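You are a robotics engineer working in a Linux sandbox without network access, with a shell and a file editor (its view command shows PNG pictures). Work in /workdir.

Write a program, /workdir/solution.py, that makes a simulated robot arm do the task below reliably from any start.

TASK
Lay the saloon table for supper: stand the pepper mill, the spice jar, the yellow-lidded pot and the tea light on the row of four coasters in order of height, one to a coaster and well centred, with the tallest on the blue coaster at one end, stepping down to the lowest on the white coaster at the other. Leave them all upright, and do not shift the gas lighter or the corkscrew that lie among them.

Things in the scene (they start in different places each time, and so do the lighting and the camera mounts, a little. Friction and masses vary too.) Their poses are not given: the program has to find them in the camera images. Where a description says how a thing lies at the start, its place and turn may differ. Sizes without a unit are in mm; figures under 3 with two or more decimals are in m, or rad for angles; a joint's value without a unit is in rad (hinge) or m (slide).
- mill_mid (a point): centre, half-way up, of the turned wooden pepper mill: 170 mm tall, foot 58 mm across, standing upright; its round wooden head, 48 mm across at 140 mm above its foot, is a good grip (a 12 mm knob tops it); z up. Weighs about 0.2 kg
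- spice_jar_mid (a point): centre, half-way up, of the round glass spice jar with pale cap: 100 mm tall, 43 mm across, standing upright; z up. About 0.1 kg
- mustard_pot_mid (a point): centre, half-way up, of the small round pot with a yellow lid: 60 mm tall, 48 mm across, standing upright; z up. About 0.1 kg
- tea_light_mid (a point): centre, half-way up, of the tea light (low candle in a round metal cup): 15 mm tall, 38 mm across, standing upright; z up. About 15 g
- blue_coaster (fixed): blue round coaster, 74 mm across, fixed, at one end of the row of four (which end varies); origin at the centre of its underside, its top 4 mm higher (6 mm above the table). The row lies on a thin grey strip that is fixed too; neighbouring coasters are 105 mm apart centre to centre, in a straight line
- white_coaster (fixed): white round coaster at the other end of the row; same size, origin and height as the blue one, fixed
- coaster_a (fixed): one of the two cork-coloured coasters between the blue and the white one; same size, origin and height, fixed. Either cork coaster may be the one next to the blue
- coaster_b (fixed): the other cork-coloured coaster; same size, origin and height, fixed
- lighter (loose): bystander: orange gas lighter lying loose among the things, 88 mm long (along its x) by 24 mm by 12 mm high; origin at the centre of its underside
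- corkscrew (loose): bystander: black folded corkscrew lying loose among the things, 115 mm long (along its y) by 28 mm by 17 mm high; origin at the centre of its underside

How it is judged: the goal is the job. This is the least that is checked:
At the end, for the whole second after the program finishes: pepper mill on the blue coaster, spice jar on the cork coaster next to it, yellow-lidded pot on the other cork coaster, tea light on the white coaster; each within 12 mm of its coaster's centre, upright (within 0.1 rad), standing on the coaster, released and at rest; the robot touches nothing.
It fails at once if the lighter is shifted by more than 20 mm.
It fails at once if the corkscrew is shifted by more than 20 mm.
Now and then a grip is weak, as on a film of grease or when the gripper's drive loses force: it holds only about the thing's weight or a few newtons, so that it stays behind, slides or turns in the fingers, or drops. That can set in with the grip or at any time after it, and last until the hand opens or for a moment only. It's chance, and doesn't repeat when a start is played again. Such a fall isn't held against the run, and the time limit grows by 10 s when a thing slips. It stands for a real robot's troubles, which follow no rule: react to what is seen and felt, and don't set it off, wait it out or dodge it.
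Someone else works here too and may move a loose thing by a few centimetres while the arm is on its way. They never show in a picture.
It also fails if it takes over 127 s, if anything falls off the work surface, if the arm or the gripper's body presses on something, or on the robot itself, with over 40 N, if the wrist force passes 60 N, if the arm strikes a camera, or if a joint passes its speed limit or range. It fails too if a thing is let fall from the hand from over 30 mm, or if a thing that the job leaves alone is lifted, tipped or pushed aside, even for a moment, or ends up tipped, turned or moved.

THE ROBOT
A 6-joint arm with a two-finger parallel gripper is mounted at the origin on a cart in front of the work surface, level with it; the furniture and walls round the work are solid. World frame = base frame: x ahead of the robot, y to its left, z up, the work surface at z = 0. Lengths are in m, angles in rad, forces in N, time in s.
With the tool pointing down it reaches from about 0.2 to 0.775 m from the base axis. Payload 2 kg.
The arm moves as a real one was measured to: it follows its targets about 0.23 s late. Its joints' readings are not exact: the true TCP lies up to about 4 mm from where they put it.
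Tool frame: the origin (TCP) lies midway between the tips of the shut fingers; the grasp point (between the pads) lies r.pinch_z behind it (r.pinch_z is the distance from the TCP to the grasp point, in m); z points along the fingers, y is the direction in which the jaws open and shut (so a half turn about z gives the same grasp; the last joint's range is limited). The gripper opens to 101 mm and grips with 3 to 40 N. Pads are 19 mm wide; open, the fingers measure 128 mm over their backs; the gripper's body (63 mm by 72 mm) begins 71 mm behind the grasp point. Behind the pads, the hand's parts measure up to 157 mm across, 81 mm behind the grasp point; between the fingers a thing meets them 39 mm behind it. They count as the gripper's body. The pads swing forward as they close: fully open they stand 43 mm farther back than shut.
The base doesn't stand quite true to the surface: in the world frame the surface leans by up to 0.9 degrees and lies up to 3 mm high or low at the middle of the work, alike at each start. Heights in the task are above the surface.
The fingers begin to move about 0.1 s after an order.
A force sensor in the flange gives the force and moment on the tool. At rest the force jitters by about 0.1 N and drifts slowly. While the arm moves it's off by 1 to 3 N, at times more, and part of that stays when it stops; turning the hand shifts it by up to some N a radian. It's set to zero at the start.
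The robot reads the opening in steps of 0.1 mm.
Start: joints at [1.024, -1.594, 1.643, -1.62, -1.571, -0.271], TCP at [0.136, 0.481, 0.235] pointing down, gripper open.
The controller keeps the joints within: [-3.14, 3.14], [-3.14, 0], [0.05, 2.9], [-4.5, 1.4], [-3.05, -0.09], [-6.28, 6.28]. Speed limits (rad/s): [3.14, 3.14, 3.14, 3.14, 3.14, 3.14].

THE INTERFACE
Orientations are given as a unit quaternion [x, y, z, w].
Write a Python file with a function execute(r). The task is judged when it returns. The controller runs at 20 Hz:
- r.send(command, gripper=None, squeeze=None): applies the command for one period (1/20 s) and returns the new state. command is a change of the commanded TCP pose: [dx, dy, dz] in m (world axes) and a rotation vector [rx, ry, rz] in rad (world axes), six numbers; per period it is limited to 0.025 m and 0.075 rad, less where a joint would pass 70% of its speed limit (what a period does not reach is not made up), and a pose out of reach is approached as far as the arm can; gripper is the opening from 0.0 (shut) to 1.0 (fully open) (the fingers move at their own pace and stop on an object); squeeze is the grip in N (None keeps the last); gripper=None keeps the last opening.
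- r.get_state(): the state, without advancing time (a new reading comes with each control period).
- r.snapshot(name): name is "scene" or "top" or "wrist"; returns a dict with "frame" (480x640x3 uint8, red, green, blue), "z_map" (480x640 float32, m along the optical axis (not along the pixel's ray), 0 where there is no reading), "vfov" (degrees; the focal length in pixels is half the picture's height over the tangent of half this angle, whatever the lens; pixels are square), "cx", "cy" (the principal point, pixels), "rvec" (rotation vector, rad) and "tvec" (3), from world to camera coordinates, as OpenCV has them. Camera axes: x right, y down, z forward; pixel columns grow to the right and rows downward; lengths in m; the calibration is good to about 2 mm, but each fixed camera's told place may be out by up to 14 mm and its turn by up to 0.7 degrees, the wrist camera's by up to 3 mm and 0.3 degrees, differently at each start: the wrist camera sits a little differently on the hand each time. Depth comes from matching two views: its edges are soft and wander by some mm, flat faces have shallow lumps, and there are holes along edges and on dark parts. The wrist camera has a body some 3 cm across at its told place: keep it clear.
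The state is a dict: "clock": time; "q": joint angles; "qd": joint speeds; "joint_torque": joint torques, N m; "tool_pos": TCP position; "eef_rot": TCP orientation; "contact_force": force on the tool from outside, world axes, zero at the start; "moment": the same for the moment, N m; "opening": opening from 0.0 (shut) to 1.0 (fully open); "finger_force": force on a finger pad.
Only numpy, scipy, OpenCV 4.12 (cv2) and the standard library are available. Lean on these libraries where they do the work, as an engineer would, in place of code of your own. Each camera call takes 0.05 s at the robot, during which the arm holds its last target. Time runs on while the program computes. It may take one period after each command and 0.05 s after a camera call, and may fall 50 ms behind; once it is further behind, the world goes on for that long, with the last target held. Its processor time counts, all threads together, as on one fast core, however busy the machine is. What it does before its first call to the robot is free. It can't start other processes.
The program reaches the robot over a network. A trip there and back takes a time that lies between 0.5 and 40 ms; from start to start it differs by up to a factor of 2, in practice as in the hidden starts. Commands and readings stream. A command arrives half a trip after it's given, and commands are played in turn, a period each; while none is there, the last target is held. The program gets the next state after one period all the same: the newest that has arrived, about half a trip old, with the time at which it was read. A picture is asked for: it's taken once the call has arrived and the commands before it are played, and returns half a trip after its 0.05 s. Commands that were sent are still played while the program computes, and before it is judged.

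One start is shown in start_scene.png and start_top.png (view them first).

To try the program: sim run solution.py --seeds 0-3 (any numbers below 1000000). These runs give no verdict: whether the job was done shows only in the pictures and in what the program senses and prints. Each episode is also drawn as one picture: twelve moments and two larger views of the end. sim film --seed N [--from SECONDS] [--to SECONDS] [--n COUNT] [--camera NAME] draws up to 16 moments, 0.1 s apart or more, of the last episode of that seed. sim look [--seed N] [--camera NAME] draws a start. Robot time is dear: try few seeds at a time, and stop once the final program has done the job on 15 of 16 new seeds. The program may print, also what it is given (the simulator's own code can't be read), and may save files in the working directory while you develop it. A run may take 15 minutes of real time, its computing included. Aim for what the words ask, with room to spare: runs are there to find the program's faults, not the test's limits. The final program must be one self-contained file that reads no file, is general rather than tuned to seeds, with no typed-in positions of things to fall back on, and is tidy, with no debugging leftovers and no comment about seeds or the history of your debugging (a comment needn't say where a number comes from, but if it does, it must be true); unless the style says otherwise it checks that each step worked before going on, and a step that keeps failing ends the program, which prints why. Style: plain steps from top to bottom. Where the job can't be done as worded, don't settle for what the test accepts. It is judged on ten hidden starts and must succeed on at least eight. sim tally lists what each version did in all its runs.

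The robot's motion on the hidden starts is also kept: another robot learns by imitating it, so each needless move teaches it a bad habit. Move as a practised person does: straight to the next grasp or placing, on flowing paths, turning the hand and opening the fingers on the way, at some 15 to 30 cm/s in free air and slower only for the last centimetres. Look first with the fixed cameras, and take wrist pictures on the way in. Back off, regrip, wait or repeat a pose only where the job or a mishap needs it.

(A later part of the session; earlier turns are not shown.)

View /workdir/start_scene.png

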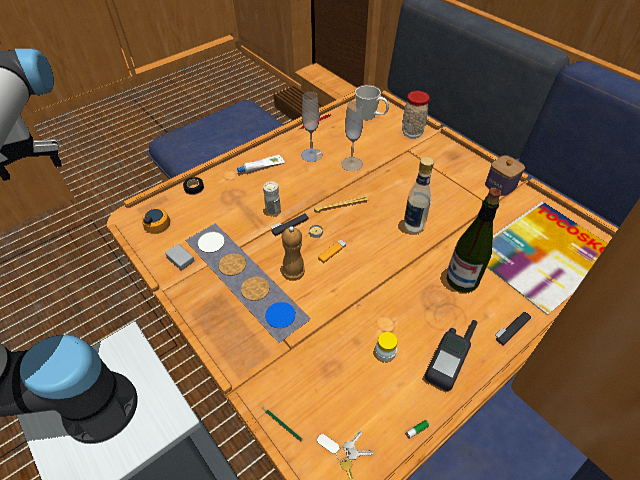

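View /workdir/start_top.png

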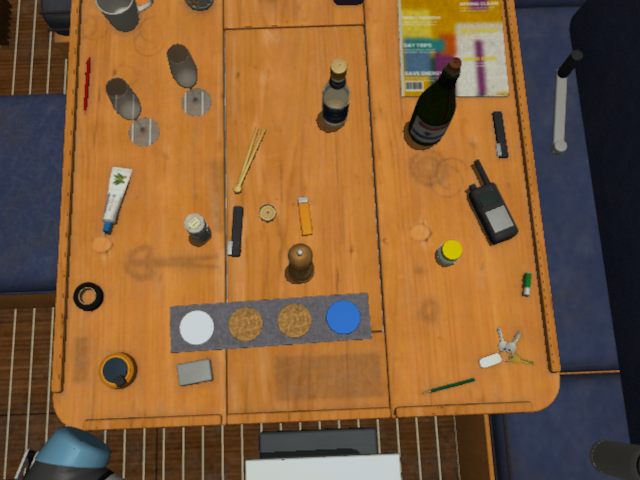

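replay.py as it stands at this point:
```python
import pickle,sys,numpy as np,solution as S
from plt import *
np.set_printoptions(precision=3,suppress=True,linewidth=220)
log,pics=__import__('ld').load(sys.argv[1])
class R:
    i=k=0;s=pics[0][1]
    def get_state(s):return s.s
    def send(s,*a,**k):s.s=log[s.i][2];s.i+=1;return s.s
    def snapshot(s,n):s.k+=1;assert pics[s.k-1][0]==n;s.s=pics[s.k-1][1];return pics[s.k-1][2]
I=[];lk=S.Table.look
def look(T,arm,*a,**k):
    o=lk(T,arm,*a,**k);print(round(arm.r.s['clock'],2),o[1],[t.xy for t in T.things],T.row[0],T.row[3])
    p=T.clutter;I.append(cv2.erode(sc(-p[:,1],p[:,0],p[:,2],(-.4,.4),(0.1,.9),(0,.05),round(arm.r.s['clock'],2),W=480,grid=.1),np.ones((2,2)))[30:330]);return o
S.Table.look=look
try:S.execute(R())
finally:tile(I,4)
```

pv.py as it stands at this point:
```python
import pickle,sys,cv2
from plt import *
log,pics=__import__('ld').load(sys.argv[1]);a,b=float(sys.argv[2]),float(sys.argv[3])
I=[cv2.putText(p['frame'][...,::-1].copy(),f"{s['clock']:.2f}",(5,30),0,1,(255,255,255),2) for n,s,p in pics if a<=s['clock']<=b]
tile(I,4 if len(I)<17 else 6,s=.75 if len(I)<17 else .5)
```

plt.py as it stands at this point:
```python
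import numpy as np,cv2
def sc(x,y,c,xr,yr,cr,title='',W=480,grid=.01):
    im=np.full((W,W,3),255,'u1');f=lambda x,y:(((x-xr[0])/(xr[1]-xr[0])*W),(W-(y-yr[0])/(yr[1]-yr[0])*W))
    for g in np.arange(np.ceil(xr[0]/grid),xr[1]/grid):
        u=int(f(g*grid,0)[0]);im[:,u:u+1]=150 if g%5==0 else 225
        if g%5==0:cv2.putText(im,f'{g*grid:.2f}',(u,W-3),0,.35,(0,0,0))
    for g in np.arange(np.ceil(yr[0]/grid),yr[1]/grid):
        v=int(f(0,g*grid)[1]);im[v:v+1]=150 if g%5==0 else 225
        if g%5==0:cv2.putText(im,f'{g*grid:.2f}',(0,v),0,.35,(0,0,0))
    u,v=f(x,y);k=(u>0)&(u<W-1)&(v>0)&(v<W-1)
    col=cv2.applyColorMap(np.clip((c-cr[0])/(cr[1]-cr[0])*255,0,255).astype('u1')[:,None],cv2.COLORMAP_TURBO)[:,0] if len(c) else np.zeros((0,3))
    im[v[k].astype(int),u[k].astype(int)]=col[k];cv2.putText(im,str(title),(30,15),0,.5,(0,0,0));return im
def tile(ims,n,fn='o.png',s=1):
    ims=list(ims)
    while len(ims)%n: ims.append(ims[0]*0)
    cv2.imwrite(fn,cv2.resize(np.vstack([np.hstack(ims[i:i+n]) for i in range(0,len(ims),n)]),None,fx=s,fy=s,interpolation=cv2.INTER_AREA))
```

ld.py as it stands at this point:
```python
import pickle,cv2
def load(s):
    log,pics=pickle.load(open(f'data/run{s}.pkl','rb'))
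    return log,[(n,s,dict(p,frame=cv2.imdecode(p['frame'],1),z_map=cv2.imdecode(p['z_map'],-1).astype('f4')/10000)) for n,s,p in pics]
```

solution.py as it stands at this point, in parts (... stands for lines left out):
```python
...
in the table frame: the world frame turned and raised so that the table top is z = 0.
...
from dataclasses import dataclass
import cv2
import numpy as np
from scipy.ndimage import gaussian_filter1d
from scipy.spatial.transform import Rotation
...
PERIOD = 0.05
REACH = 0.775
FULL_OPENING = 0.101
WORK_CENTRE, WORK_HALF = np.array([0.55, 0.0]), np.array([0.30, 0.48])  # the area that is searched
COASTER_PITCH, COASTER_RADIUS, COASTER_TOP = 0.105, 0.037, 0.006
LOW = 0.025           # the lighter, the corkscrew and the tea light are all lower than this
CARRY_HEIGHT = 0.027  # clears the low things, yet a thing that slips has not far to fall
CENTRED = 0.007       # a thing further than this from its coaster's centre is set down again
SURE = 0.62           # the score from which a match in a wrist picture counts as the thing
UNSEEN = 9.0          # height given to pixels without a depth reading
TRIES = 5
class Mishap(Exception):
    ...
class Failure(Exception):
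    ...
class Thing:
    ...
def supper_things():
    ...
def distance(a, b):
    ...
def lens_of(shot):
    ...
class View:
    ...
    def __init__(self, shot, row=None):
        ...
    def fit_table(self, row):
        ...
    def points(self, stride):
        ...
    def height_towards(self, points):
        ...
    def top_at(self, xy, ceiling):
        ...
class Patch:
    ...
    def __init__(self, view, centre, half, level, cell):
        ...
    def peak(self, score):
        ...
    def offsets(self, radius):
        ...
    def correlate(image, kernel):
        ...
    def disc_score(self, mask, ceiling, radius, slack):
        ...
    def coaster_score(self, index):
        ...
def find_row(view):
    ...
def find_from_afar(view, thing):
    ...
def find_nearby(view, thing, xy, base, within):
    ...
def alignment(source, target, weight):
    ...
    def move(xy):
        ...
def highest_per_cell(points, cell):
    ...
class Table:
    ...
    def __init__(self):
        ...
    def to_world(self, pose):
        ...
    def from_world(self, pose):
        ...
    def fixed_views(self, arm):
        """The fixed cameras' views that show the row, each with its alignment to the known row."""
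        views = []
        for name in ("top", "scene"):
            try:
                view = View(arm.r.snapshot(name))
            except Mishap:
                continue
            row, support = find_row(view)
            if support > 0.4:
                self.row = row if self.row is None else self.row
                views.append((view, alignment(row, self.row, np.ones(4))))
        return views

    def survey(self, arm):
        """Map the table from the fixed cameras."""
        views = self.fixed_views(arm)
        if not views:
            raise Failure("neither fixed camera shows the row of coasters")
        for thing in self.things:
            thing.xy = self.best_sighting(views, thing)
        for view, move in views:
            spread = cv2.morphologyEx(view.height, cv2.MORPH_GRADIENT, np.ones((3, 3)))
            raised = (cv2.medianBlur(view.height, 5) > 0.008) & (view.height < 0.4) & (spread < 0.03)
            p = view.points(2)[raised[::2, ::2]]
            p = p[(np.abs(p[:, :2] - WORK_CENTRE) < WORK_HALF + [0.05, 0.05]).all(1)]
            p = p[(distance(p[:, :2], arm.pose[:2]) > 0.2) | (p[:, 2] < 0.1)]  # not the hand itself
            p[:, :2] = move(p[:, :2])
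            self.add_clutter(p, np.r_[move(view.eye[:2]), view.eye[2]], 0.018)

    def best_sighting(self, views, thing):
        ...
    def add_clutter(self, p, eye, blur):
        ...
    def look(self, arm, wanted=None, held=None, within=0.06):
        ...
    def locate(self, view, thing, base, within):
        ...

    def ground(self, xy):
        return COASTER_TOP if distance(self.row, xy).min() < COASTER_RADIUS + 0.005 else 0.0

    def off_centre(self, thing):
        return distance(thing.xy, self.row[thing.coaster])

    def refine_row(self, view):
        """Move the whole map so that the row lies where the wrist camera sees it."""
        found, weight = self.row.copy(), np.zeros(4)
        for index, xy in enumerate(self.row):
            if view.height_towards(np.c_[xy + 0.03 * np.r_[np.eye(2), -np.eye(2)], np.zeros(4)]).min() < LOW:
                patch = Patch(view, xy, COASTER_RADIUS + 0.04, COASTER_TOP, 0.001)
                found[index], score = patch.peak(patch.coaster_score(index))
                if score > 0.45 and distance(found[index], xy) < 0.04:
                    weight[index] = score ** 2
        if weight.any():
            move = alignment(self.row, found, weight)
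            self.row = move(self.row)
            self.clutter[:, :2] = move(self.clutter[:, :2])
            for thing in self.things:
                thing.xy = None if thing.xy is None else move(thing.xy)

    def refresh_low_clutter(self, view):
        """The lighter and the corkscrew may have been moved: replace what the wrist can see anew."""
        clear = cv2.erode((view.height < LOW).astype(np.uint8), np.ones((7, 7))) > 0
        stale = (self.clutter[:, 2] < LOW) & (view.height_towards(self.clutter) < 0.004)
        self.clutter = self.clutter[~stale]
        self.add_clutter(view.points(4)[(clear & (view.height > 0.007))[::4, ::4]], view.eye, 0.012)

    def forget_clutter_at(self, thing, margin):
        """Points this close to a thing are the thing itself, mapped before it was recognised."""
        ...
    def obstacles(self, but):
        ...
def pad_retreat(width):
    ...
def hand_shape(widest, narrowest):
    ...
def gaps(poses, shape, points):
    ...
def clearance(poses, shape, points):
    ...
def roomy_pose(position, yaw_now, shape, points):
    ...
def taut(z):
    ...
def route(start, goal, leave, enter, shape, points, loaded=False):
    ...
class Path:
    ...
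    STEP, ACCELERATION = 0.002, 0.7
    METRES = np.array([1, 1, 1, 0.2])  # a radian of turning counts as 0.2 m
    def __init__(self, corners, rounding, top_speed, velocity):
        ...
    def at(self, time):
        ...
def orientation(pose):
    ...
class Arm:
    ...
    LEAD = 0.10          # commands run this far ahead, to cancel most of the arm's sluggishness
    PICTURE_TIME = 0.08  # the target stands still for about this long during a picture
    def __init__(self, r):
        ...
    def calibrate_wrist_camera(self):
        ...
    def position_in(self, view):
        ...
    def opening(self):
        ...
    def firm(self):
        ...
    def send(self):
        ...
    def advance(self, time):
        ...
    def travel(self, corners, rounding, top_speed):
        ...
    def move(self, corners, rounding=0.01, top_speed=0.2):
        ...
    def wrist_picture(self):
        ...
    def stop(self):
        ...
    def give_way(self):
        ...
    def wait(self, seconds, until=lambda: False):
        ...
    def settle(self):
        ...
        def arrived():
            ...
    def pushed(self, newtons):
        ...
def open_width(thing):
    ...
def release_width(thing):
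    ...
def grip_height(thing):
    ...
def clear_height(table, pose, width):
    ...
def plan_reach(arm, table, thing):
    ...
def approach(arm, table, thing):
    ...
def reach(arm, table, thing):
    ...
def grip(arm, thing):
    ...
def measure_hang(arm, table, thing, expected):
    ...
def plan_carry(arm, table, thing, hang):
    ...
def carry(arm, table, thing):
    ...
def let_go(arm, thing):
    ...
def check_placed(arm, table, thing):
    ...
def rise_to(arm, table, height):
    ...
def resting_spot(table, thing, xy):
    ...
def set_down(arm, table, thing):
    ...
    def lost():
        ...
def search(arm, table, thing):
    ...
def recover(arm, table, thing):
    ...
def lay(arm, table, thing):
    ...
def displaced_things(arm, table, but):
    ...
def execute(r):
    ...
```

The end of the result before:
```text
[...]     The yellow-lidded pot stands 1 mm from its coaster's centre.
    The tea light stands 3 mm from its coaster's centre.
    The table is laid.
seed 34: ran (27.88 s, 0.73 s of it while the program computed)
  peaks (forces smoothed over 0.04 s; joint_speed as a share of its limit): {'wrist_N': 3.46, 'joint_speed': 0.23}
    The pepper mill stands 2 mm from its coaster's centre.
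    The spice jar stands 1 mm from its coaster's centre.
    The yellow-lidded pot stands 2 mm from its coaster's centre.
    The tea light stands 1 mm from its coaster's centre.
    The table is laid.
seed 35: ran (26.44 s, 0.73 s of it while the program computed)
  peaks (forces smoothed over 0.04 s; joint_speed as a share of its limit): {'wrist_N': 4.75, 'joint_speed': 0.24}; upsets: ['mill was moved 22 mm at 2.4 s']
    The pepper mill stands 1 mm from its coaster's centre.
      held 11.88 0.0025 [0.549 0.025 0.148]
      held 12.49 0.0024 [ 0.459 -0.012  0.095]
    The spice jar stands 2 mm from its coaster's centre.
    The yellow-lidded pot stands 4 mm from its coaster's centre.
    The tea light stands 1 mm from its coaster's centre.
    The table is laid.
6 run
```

```bash
cd /workdir; grep -A16 "seed 31: ran" last.log; python3 replay.py 31 2>&1 | cut -c1-175 | tail -42; python3 pv.py 31 5 29
```

View /workdir/o.png

```text
seed 31: ran (34.53 s, 1.13 s of it while the program computed)
  peaks (forces smoothed over 0.04 s; joint_speed as a share of its limit): {'wrist_N': 3.67, 'joint_speed': 0.2}; upsets: ['mill was moved 18 mm at 2.5 s']
  printed:
    The pepper mill stands 1 mm from its coaster's centre.
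    The spice jar stands 1 mm from its coaster's centre.
    The yellow-lidded pot stands 3 mm from its coaster's centre.
    The tea light stands 1 mm from its coaster's centre.
      final [ 0.001 -0.002] 0.0136
      final [ 0.    -0.001] 0.0
      final [ 0.    -0.001] 0.002
      final None 0.0014
    The pepper mill stands 2 mm from its coaster's centre.
      final None 0.0022
      final [ 0.002 -0.002] 0.0032
      final [-0.002 -0.004] 0.003
      final None 0.0014
    The table is laid.
11.73 False [array([ 0.534, -0.007]), array([ 0.52 , -0.138]), array([ 0.652, -0.143]), array([0.571, 0.093])] [ 0.521 -0.011] [ 0.488 -0.325]
12.57 True [array([ 0.533, -0.007]), array([ 0.509, -0.115]), array([ 0.65 , -0.142]), array([0.57 , 0.093])] [ 0.52  -0.011] [ 0.487 -0.325]
The spice jar stands 1 mm from its coaster's centre.
13.44 True [array([ 0.534, -0.006]), array([ 0.51 , -0.115]), array([ 0.652, -0.142]), array([0.571, 0.094])] [ 0.521 -0.01 ] [ 0.488 -0.324]
13.88 True [array([ 0.534, -0.005]), array([ 0.51 , -0.114]), array([ 0.652, -0.142]), array([0.571, 0.095])] [ 0.521 -0.009] [ 0.488 -0.323]
14.1 True [array([ 0.534, -0.005]), array([ 0.51 , -0.114]), array([ 0.652, -0.141]), array([0.571, 0.095])] [ 0.521 -0.009] [ 0.488 -0.323]
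14.62 True [array([ 0.534, -0.005]), array([ 0.51 , -0.114]), array([ 0.652, -0.141]), array([0.571, 0.095])] [ 0.521 -0.009] [ 0.488 -0.323]
15.51 False [array([ 0.534, -0.004]), array([ 0.51 , -0.113]), array([ 0.65 , -0.141]), array([0.571, 0.096])] [ 0.521 -0.008] [ 0.488 -0.322]
15.93 False [array([ 0.534, -0.006]), array([ 0.51 , -0.115]), array([ 0.626, -0.162]), array([0.571, 0.094])] [ 0.521 -0.01 ] [ 0.488 -0.324]
16.56 False [array([ 0.534, -0.006]), array([ 0.51 , -0.115]), array([ 0.523, -0.219]), array([0.571, 0.094])] [ 0.521 -0.01 ] [ 0.488 -0.324]
17.38 True [array([ 0.533, -0.007]), array([ 0.509, -0.116]), array([ 0.499, -0.217]), array([0.57 , 0.093])] [ 0.52  -0.011] [ 0.487 -0.325]
The yellow-lidded pot stands 3 mm from its coaster's centre.
18.76 False [array([ 0.534, -0.005]), array([ 0.51 , -0.114]), array([ 0.5  , -0.215]), array([0.571, 0.095])] [ 0.521 -0.009] [ 0.488 -0.323]
19.29 True [array([ 0.534, -0.005]), array([ 0.51 , -0.114]), array([ 0.5  , -0.215]), array([0.58, 0.1 ])] [ 0.521 -0.009] [ 0.488 -0.323]
19.72 True [array([ 0.534, -0.005]), array([ 0.51 , -0.114]), array([ 0.5  , -0.215]), array([0.58 , 0.098])] [ 0.521 -0.009] [ 0.488 -0.323]
19.94 True [array([ 0.534, -0.005]), array([ 0.51 , -0.114]), array([ 0.5  , -0.215]), array([0.58 , 0.097])] [ 0.521 -0.009] [ 0.488 -0.323]
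20.52 True [array([ 0.534, -0.005]), array([ 0.51 , -0.114]), array([ 0.5  , -0.215]), array([0.579, 0.097])] [ 0.521 -0.009] [ 0.488 -0.323]
21.45 False [array([ 0.534, -0.005]), array([ 0.51 , -0.114]), array([ 0.5  , -0.215]), array([0.58 , 0.097])] [ 0.521 -0.009] [ 0.488 -0.323]
22.18 False [array([ 0.534, -0.005]), array([ 0.51 , -0.114]), array([ 0.5  , -0.215]), array([0.639, 0.03 ])] [ 0.521 -0.009] [ 0.488 -0.323]
22.71 False [array([ 0.534, -0.005]), array([ 0.51 , -0.114]), array([ 0.5  , -0.215]), array([ 0.689, -0.063])] [ 0.521 -0.009] [ 0.488 -0.323]
23.28 False [array([ 0.534, -0.005]), array([ 0.51 , -0.114]), array([ 0.5  , -0.215]), array([ 0.685, -0.176])] [ 0.521 -0.009] [ 0.488 -0.323]
23.82 False [array([ 0.534, -0.006]), array([ 0.51 , -0.115]), array([ 0.5  , -0.216]), array([ 0.617, -0.257])] [ 0.521 -0.01 ] [ 0.488 -0.324]
24.44 False [array([ 0.534, -0.008]), array([ 0.51 , -0.117]), array([ 0.499, -0.219]), array([ 0.51 , -0.317])] [ 0.521 -0.012] [ 0.488 -0.326]
25.32 True [array([ 0.533, -0.008]), array([ 0.509, -0.117]), array([ 0.498, -0.219]), array([ 0.488, -0.324])] [ 0.52  -0.012] [ 0.487 -0.326]
The tea light stands 2 mm from its coaster's centre.
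  final [ 0.001 -0.002] 0.0136
  final [ 0.    -0.001] 0.0
  final [ 0.    -0.001] 0.002
  final None 0.0022
27.43 False [array([ 0.534, -0.008]), array([ 0.51 , -0.117]), array([ 0.499, -0.218]), array([ 0.487, -0.325])] [ 0.521 -0.012] [ 0.488 -0.326]
27.96 False [array([ 0.534, -0.008]), array([ 0.51 , -0.115]), array([ 0.499, -0.218]), array([ 0.487, -0.324])] [ 0.521 -0.012] [ 0.488 -0.325]
28.33 True [array([ 0.533, -0.006]), array([ 0.51 , -0.114]), array([ 0.499, -0.218]), array([ 0.487, -0.324])] [ 0.521 -0.012] [ 0.488 -0.325]
28.67 True [array([ 0.532, -0.005]), array([ 0.509, -0.113]), array([ 0.499, -0.218]), array([ 0.487, -0.324])] [ 0.521 -0.012] [ 0.488 -0.325]
29.24 True [array([ 0.533, -0.005]), array([ 0.509, -0.113]), array([ 0.499, -0.218]), array([ 0.487, -0.324])] [ 0.521 -0.012] [ 0.488 -0.325]
30.12 False [array([ 0.531, -0.005]), array([ 0.509, -0.113]), array([ 0.499, -0.218]), array([ 0.487, -0.324])] [ 0.521 -0.012] [ 0.488 -0.325]
31.1 True [array([ 0.522, -0.012]), array([ 0.508, -0.112]), array([ 0.498, -0.217]), array([ 0.486, -0.323])] [ 0.52  -0.011] [ 0.487 -0.324]
The pepper mill stands 2 mm from its coaster's centre.
  final None 0.0022
  final [ 0.002 -0.   ] 0.0032
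  final [-0.002 -0.002] 0.003
  final None 0.0014
The table is laid.
```

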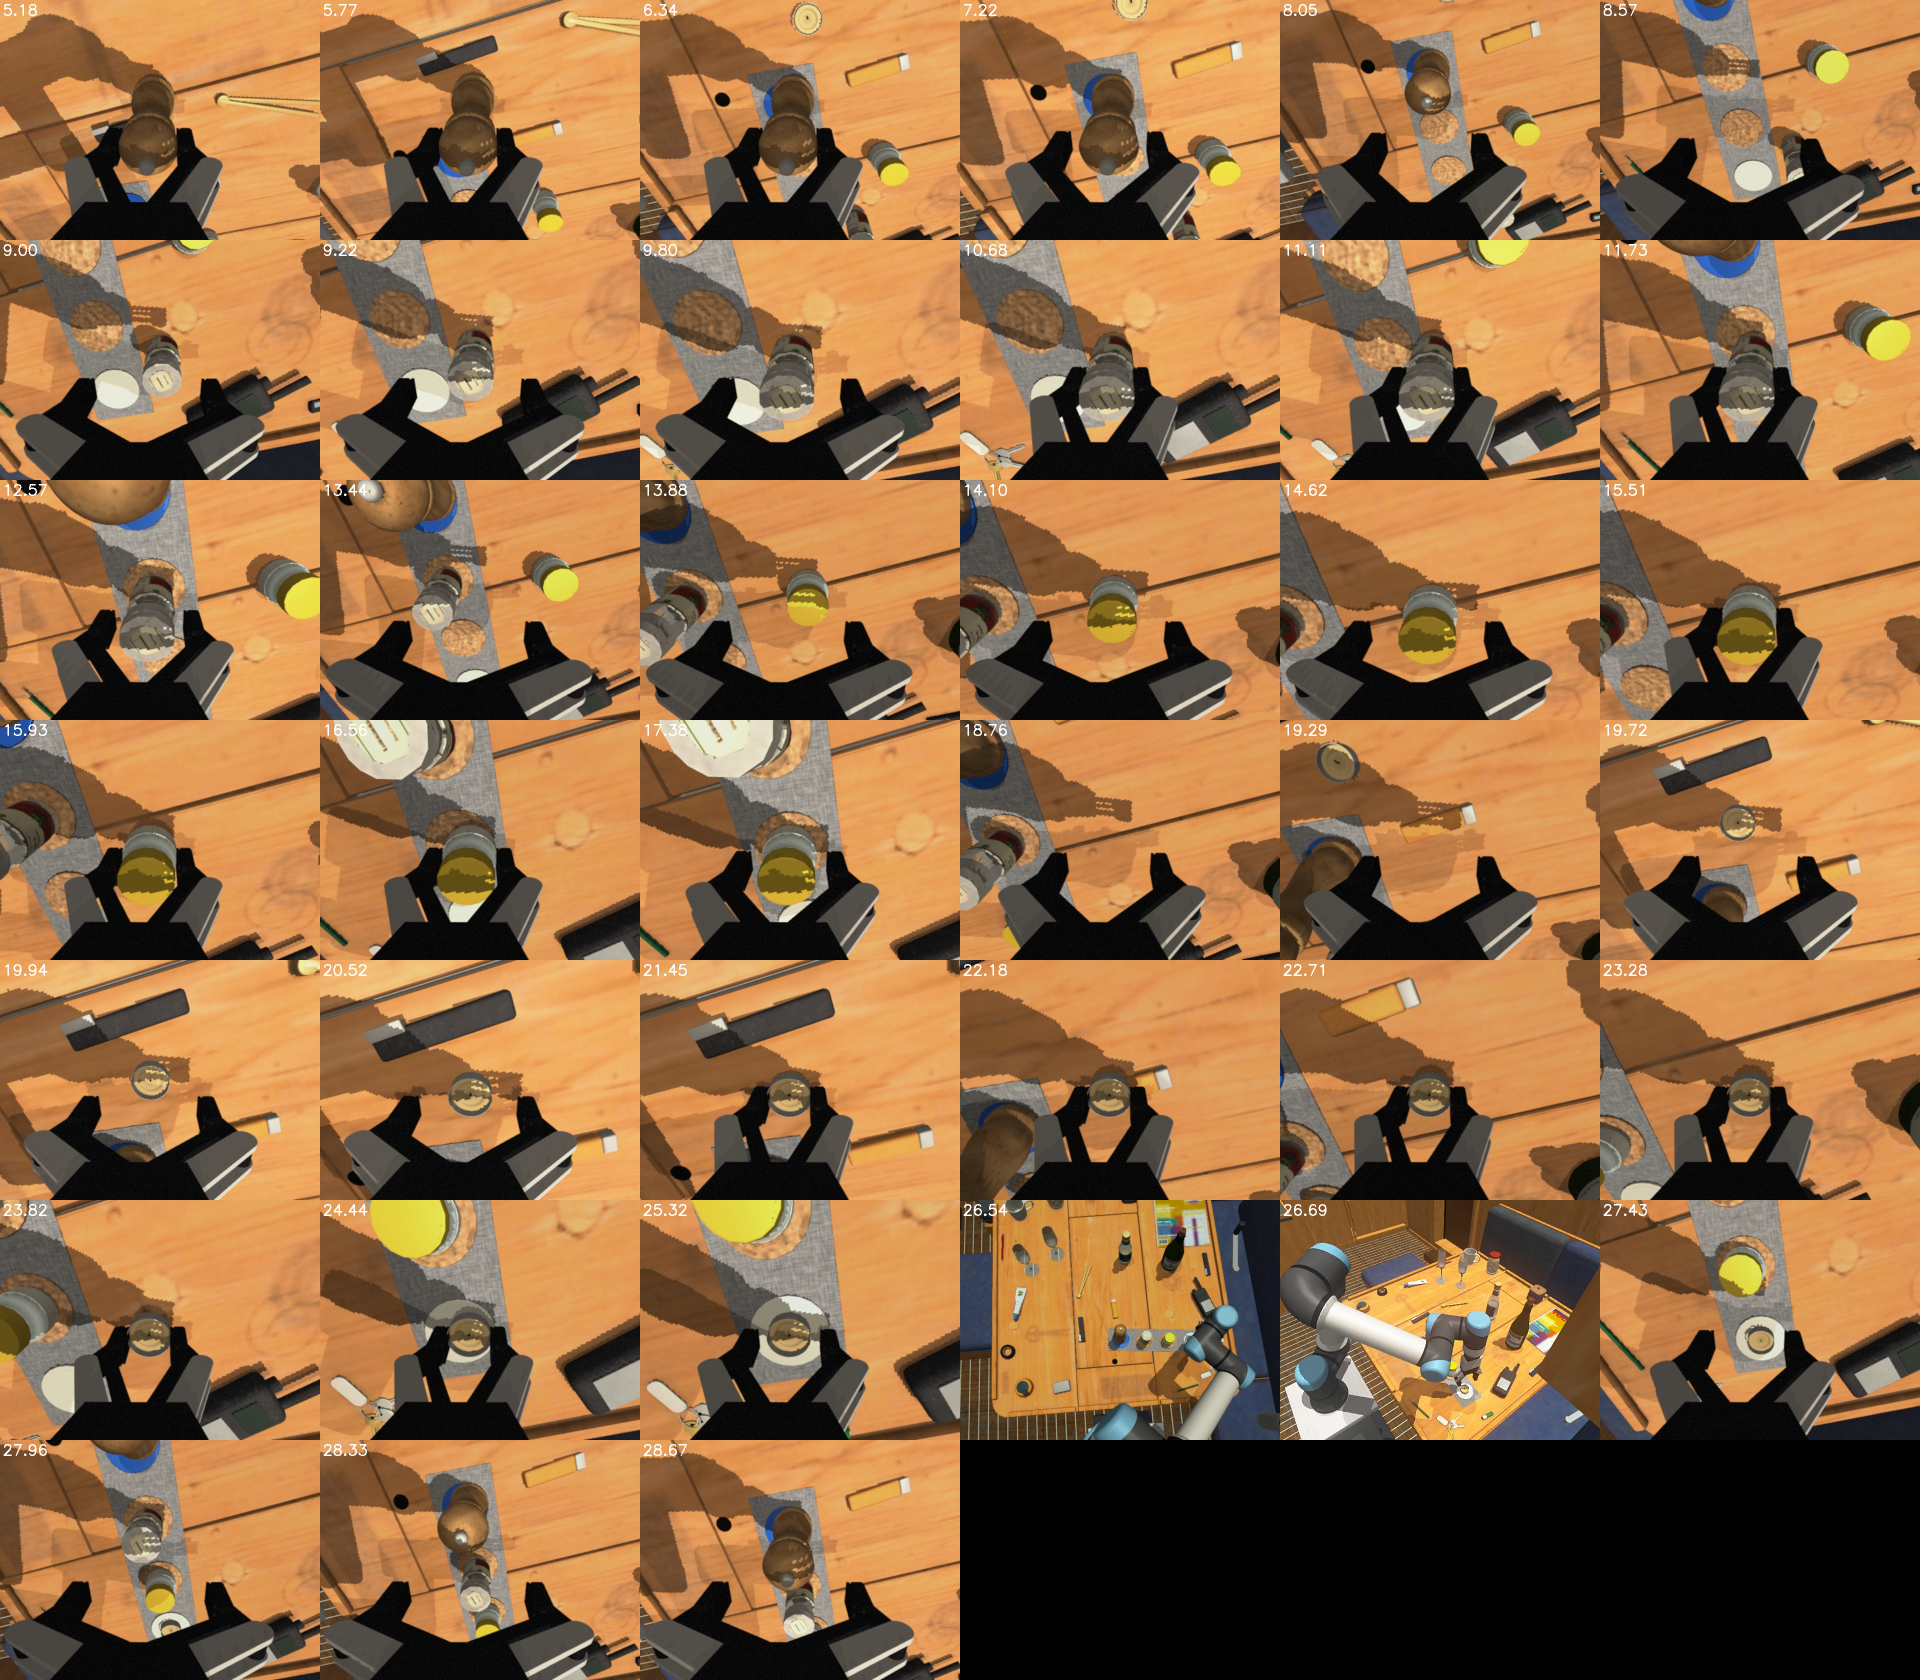

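```bash
cd /workdir; cat > t6.py <<'E'
import ld,numpy as np,types,sys
from solution import *
np.set_printoptions(precision=0,suppress=True,linewidth=220)
J=[]
for s in range(4,36):
    log,pics=ld.load(s)
    arm=Arm(types.SimpleNamespace(snapshot=lambda n:pics[0][2],get_state=lambda:pics[0][1]))
    rows=[find_row(View(pics[k][2])) for k in(1,2)]
    W=[(st,dict(p,tvec=p['tvec']+arm.camera_error)) for n,st,p in pics[3:] if n=='wrist']
    T=Table();T.row=rows[0][0] if rows[0][1]>.4 else rows[1][0];R=[];V=[];first=None
    for st,p in W[:24]:
        v=View(p,T.row);r0=T.row.copy();T.refine_row(v);V.append((st,v))
        if (r0!=T.row).any(): R.append(T.row);first=first or st['clock']
    ref=np.median(R,0)
    print(s,'top',distance(rows[0][0],ref).max().round(3),round(rows[0][1],2),'scene',distance(rows[1][0],ref).max().round(3),'avg',distance((rows[0][0]+rows[1][0])/2,ref).max().round(3),'first seen',first)
    for st,v in V:
        P=[Patch(v,ref[k],.077,.006,.001) for k in range(4)];sc=[p.coaster_score(k) for k,p in enumerate(P)]
        tot=sum(np.maximum(x,0) for x in sc);xy,b=P[0].peak(tot);J.append((b,distance(xy,ref[0]),sum(x.max()>.45 for x in sc)))
        if s==31 and st['clock']<8: print('   ',st['clock'],round(b,2),(xy-ref[0])*1000,[round(float(x.max()),2) for x in sc])
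J=np.array(J);J=J[J[:,2]==0]
for lo in np.arange(0,.9,.05):
    k=(J[:,0]>=lo)&(J[:,0]<lo+.05)
    if k.any():print(round(lo,2),np.sort(J[k,1]*1000)[-14:],k.sum())
E
python3 t6.py
```

```text
4 top 0.016 0.92 scene 0.017 avg 0.016 first seen 3.225
5 top 0.005 0.92 scene 0.006 avg 0.004 first seen 1.875
6 top 0.006 0.9 scene 0.008 avg 0.003 first seen 2.1083
7 top 0.002 0.93 scene 0.011 avg 0.005 first seen 3.0917
8 top 0.009 0.94 scene 0.014 avg 0.009 first seen 2.1167
9 top 0.013 0.93 scene 0.012 avg 0.007 first seen 2.3667
10 top 0.007 0.94 scene 0.007 avg 0.006 first seen 3.0917
11 top 0.021 0.93 scene 0.02 avg 0.02 first seen 2.5083
12 top 0.01 0.95 scene 0.005 avg 0.003 first seen 3.1417
13 top 0.013 0.93 scene 0.009 avg 0.003 first seen 2.8333
14 top 0.014 0.95 scene 0.015 avg 0.014 first seen 2.4833
15 top 0.008 0.91 scene 0.007 avg 0.005 first seen 2.025
16 top 0.016 0.94 scene 0.012 avg 0.004 first seen 2.1833
17 top 0.021 0.93 scene 0.008 avg 0.013 first seen 2.9833
18 top 0.009 0.93 scene 0.006 avg 0.005 first seen 3.1667
19 top 0.017 0.92 scene 0.023 avg 0.012 first seen 2.175
20 top 0.016 0.93 scene 0.011 avg 0.012 first seen 3.0667
21 top 0.016 0.46 scene 0.003 avg 0.006 first seen 1.6667
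22 top 0.009 0.94 scene 0.018 avg 0.013 first seen 2.2083
23 top 0.008 0.93 scene 0.008 avg 0.005 first seen 3.3583
24 top 0.024 0.86 scene 0.012 avg 0.018 first seen 2.65
25 top 0.017 0.87 scene 0.012 avg 0.013 first seen 1.7083
26 top 0.021 0.93 scene 0.018 avg 0.019 first seen 2.6833
27 top 0.007 0.93 scene 0.012 avg 0.005 first seen 3.1
28 top 0.017 0.94 scene 0.015 avg 0.016 first seen 2.4167
29 top 0.008 0.94 scene 0.017 avg 0.006 first seen 2.95
30 top 0.018 0.93 scene 0.009 avg 0.005 first seen 2.0917
31 top 0.013 0.92 scene 0.013 avg 0.003 first seen 8.05
    2.1167 0.0 [41. 46.] [0.0, -0.0, -0.0, -0.0]
    2.6417 0.16 [-15.  30.] [0.16, -0.0, -0.0, -0.0]
    3.025 0.23 [-2.  5.] [0.23, -0.0, -0.0, -0.0]
    3.3 0.13 [30. 26.] [0.13, -0.0, -0.0, -0.0]
    3.875 0.0 [-77. -77.] [-0.0, -0.0, -0.0, -0.0]
    4.7583 0.0 [24. 77.] [0.0, -0.0, -0.0, -0.0]
    5.1833 0.15 [-2.  5.] [0.15, -0.0, -0.0, -0.0]
    5.7667 0.36 [-1.  3.] [0.19, 0.19, -0.0, -0.0]
    6.3417 0.27 [-1.  1.] [0.27, 0.05, 0.1, -0.0]
    7.2167 0.6 [-1.  1.] [0.32, 0.28, 0.1, 0.0]
32 top 0.024 0.9 scene 0.012 avg 0.012 first seen 1.775
33 top 0.005 0.92 scene 0.016 avg 0.01 first seen 2.9333
34 top 0.017 0.92 scene 0.01 avg 0.012 first seen 1.9667
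35 top 0.006 0.9 scene 0.02 avg 0.01 first seen 2.2917
0.0 [ 81.  83. 109. 109. 109. 109. 109. 109. 109. 109. 109. 109. 109. 109.] 25
0.05 [49. 58. 60. 72. 82.] 5
0.1 [41. 42. 42. 43. 46. 46. 46. 46. 47. 50. 58. 65. 70. 96.] 28
0.15 [ 6. 23. 26. 28. 28. 28. 29. 31. 32. 32. 32. 33. 34. 41.] 20
0.2 [ 1.  1.  2.  2.  3.  5. 27. 28. 28. 28. 51.] 11
0.25 [1. 1. 1. 1. 1. 2. 2. 2. 2. 2. 3. 3. 4. 4.] 14
0.3 [1. 2. 3. 3. 3. 3. 4. 4. 5.] 9
0.35 [0. 1. 1. 1. 1. 1. 2. 2. 3. 3. 3. 4.] 12
0.4 [1. 1. 1. 1. 2. 2. 2. 3. 3. 3. 3. 4. 4. 5.] 18
0.45 [1. 2. 3.] 3
0.5 [1. 2. 4.] 3
0.55 [1. 1.] 2
0.6 [1. 2.] 2
0.65 [1. 1. 1.] 3
0.7 [1. 2.] 2
0.75 [1. 1. 2.] 3
0.8 [2. 2.] 2
```

```bash
cd /workdir; python3 - <<'E'
t=open('solution.py').read()
def rep(a,b):
    global t
    assert t.count(a)==1,a
    t=t.replace(a,b)
def between(a,b,new):
    global t
    i=t.index(a);j=t.index(b,i);t=t[:i]+new+t[j:]
between("    def refine_row","    def refresh_low",'''    def refine_row(self, view):
        """Move the whole map so that the row lies where the wrist camera sees it."""
        patches = [Patch(view, xy, COASTER_RADIUS + 0.04, COASTER_TOP, 0.001) for xy in self.row]
        scores = [patch.coaster_score(index) if (patch.height < LOW).any() else 0 * patch.warmth
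                  for index, patch in enumerate(patches)]
        found, support = map(np.array, zip(*map(Patch.peak, patches, scores)))
        weight = support ** 2 * (support > 0.45) * (distance(found, self.row) < 0.04)
        if not weight.any():
            # No rim shows well enough alone, but together their visible arcs may fix the row.
            blue, support = patches[0].peak(np.maximum(scores, 0).sum(0))
            if support < 0.28 or distance(blue, self.row[0]) > 0.04:
                return
            found, weight = self.row + blue - self.row[0], np.ones(4)
        move = alignment(self.row, found, weight)
        self.row = move(self.row)
        self.clutter[:, :2] = move(self.clutter[:, :2])
        for thing in self.things:
            thing.xy = None if thing.xy is None else move(thing.xy)

''')
between("        views = []\n        for name in","    def survey",'''        views, rows = [], []
        for name in ("top", "scene"):
            try:
                view = View(arm.r.snapshot(name))
            except Mishap:
                continue
            row, support = find_row(view)
            if support > 0.55:
                views.append(view)
                rows.append(row)
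        if self.row is None and rows:
            self.row = np.mean(rows, axis=0)
        return [(view, alignment(row, self.row, np.ones(4))) for view, row in zip(views, rows)]

''')
open('solution.py','w').write(t)
E
cat > traj.py <<'E'
import pickle,sys,numpy as np,cv2
from plt import tile
I=[]
for s in sys.argv[1:]:
    log,_=pickle.load(open(f'data/run{s}.pkl','rb'));P=np.array([x[2]['tool_pos'] for x in log]);T=np.array([x[2]['clock'] for x in log]);G=np.array([x[2]['finger_force']>1 for x in log])
    im=np.full((330,1500,3),255,'u1');px=lambda q:(int((.5-q[1])*500),int((.78-q[0])*500))
    v=np.linalg.norm(np.diff(P,axis=0),axis=1)/np.maximum(np.diff(T),1e-3)
    for y in(0,.1,.2,.3):cv2.line(im,(500,int(310-y*1000)),(1500,int(310-y*1000)),(220,220,220))
    for i in range(1,len(P)-1):
        c=(0,0,255) if G[i] else (0,150,0);cv2.line(im,px(P[i]),px(P[i+1]),c);f=lambda i,y:(int(500+T[i]*31),int(310-y*1000))
        cv2.line(im,f(i-1,v[i-1]),f(i,v[i]),c);cv2.line(im,f(i-1,P[i-1,2]),f(i,P[i,2]),(255,0,0))
    cv2.putText(im,s,(5,20),0,.6,(0,0,0));I.append(im)
tile(I,1)
E
python3 traj.py 30 32 33 34 35
```

View /workdir/o.png

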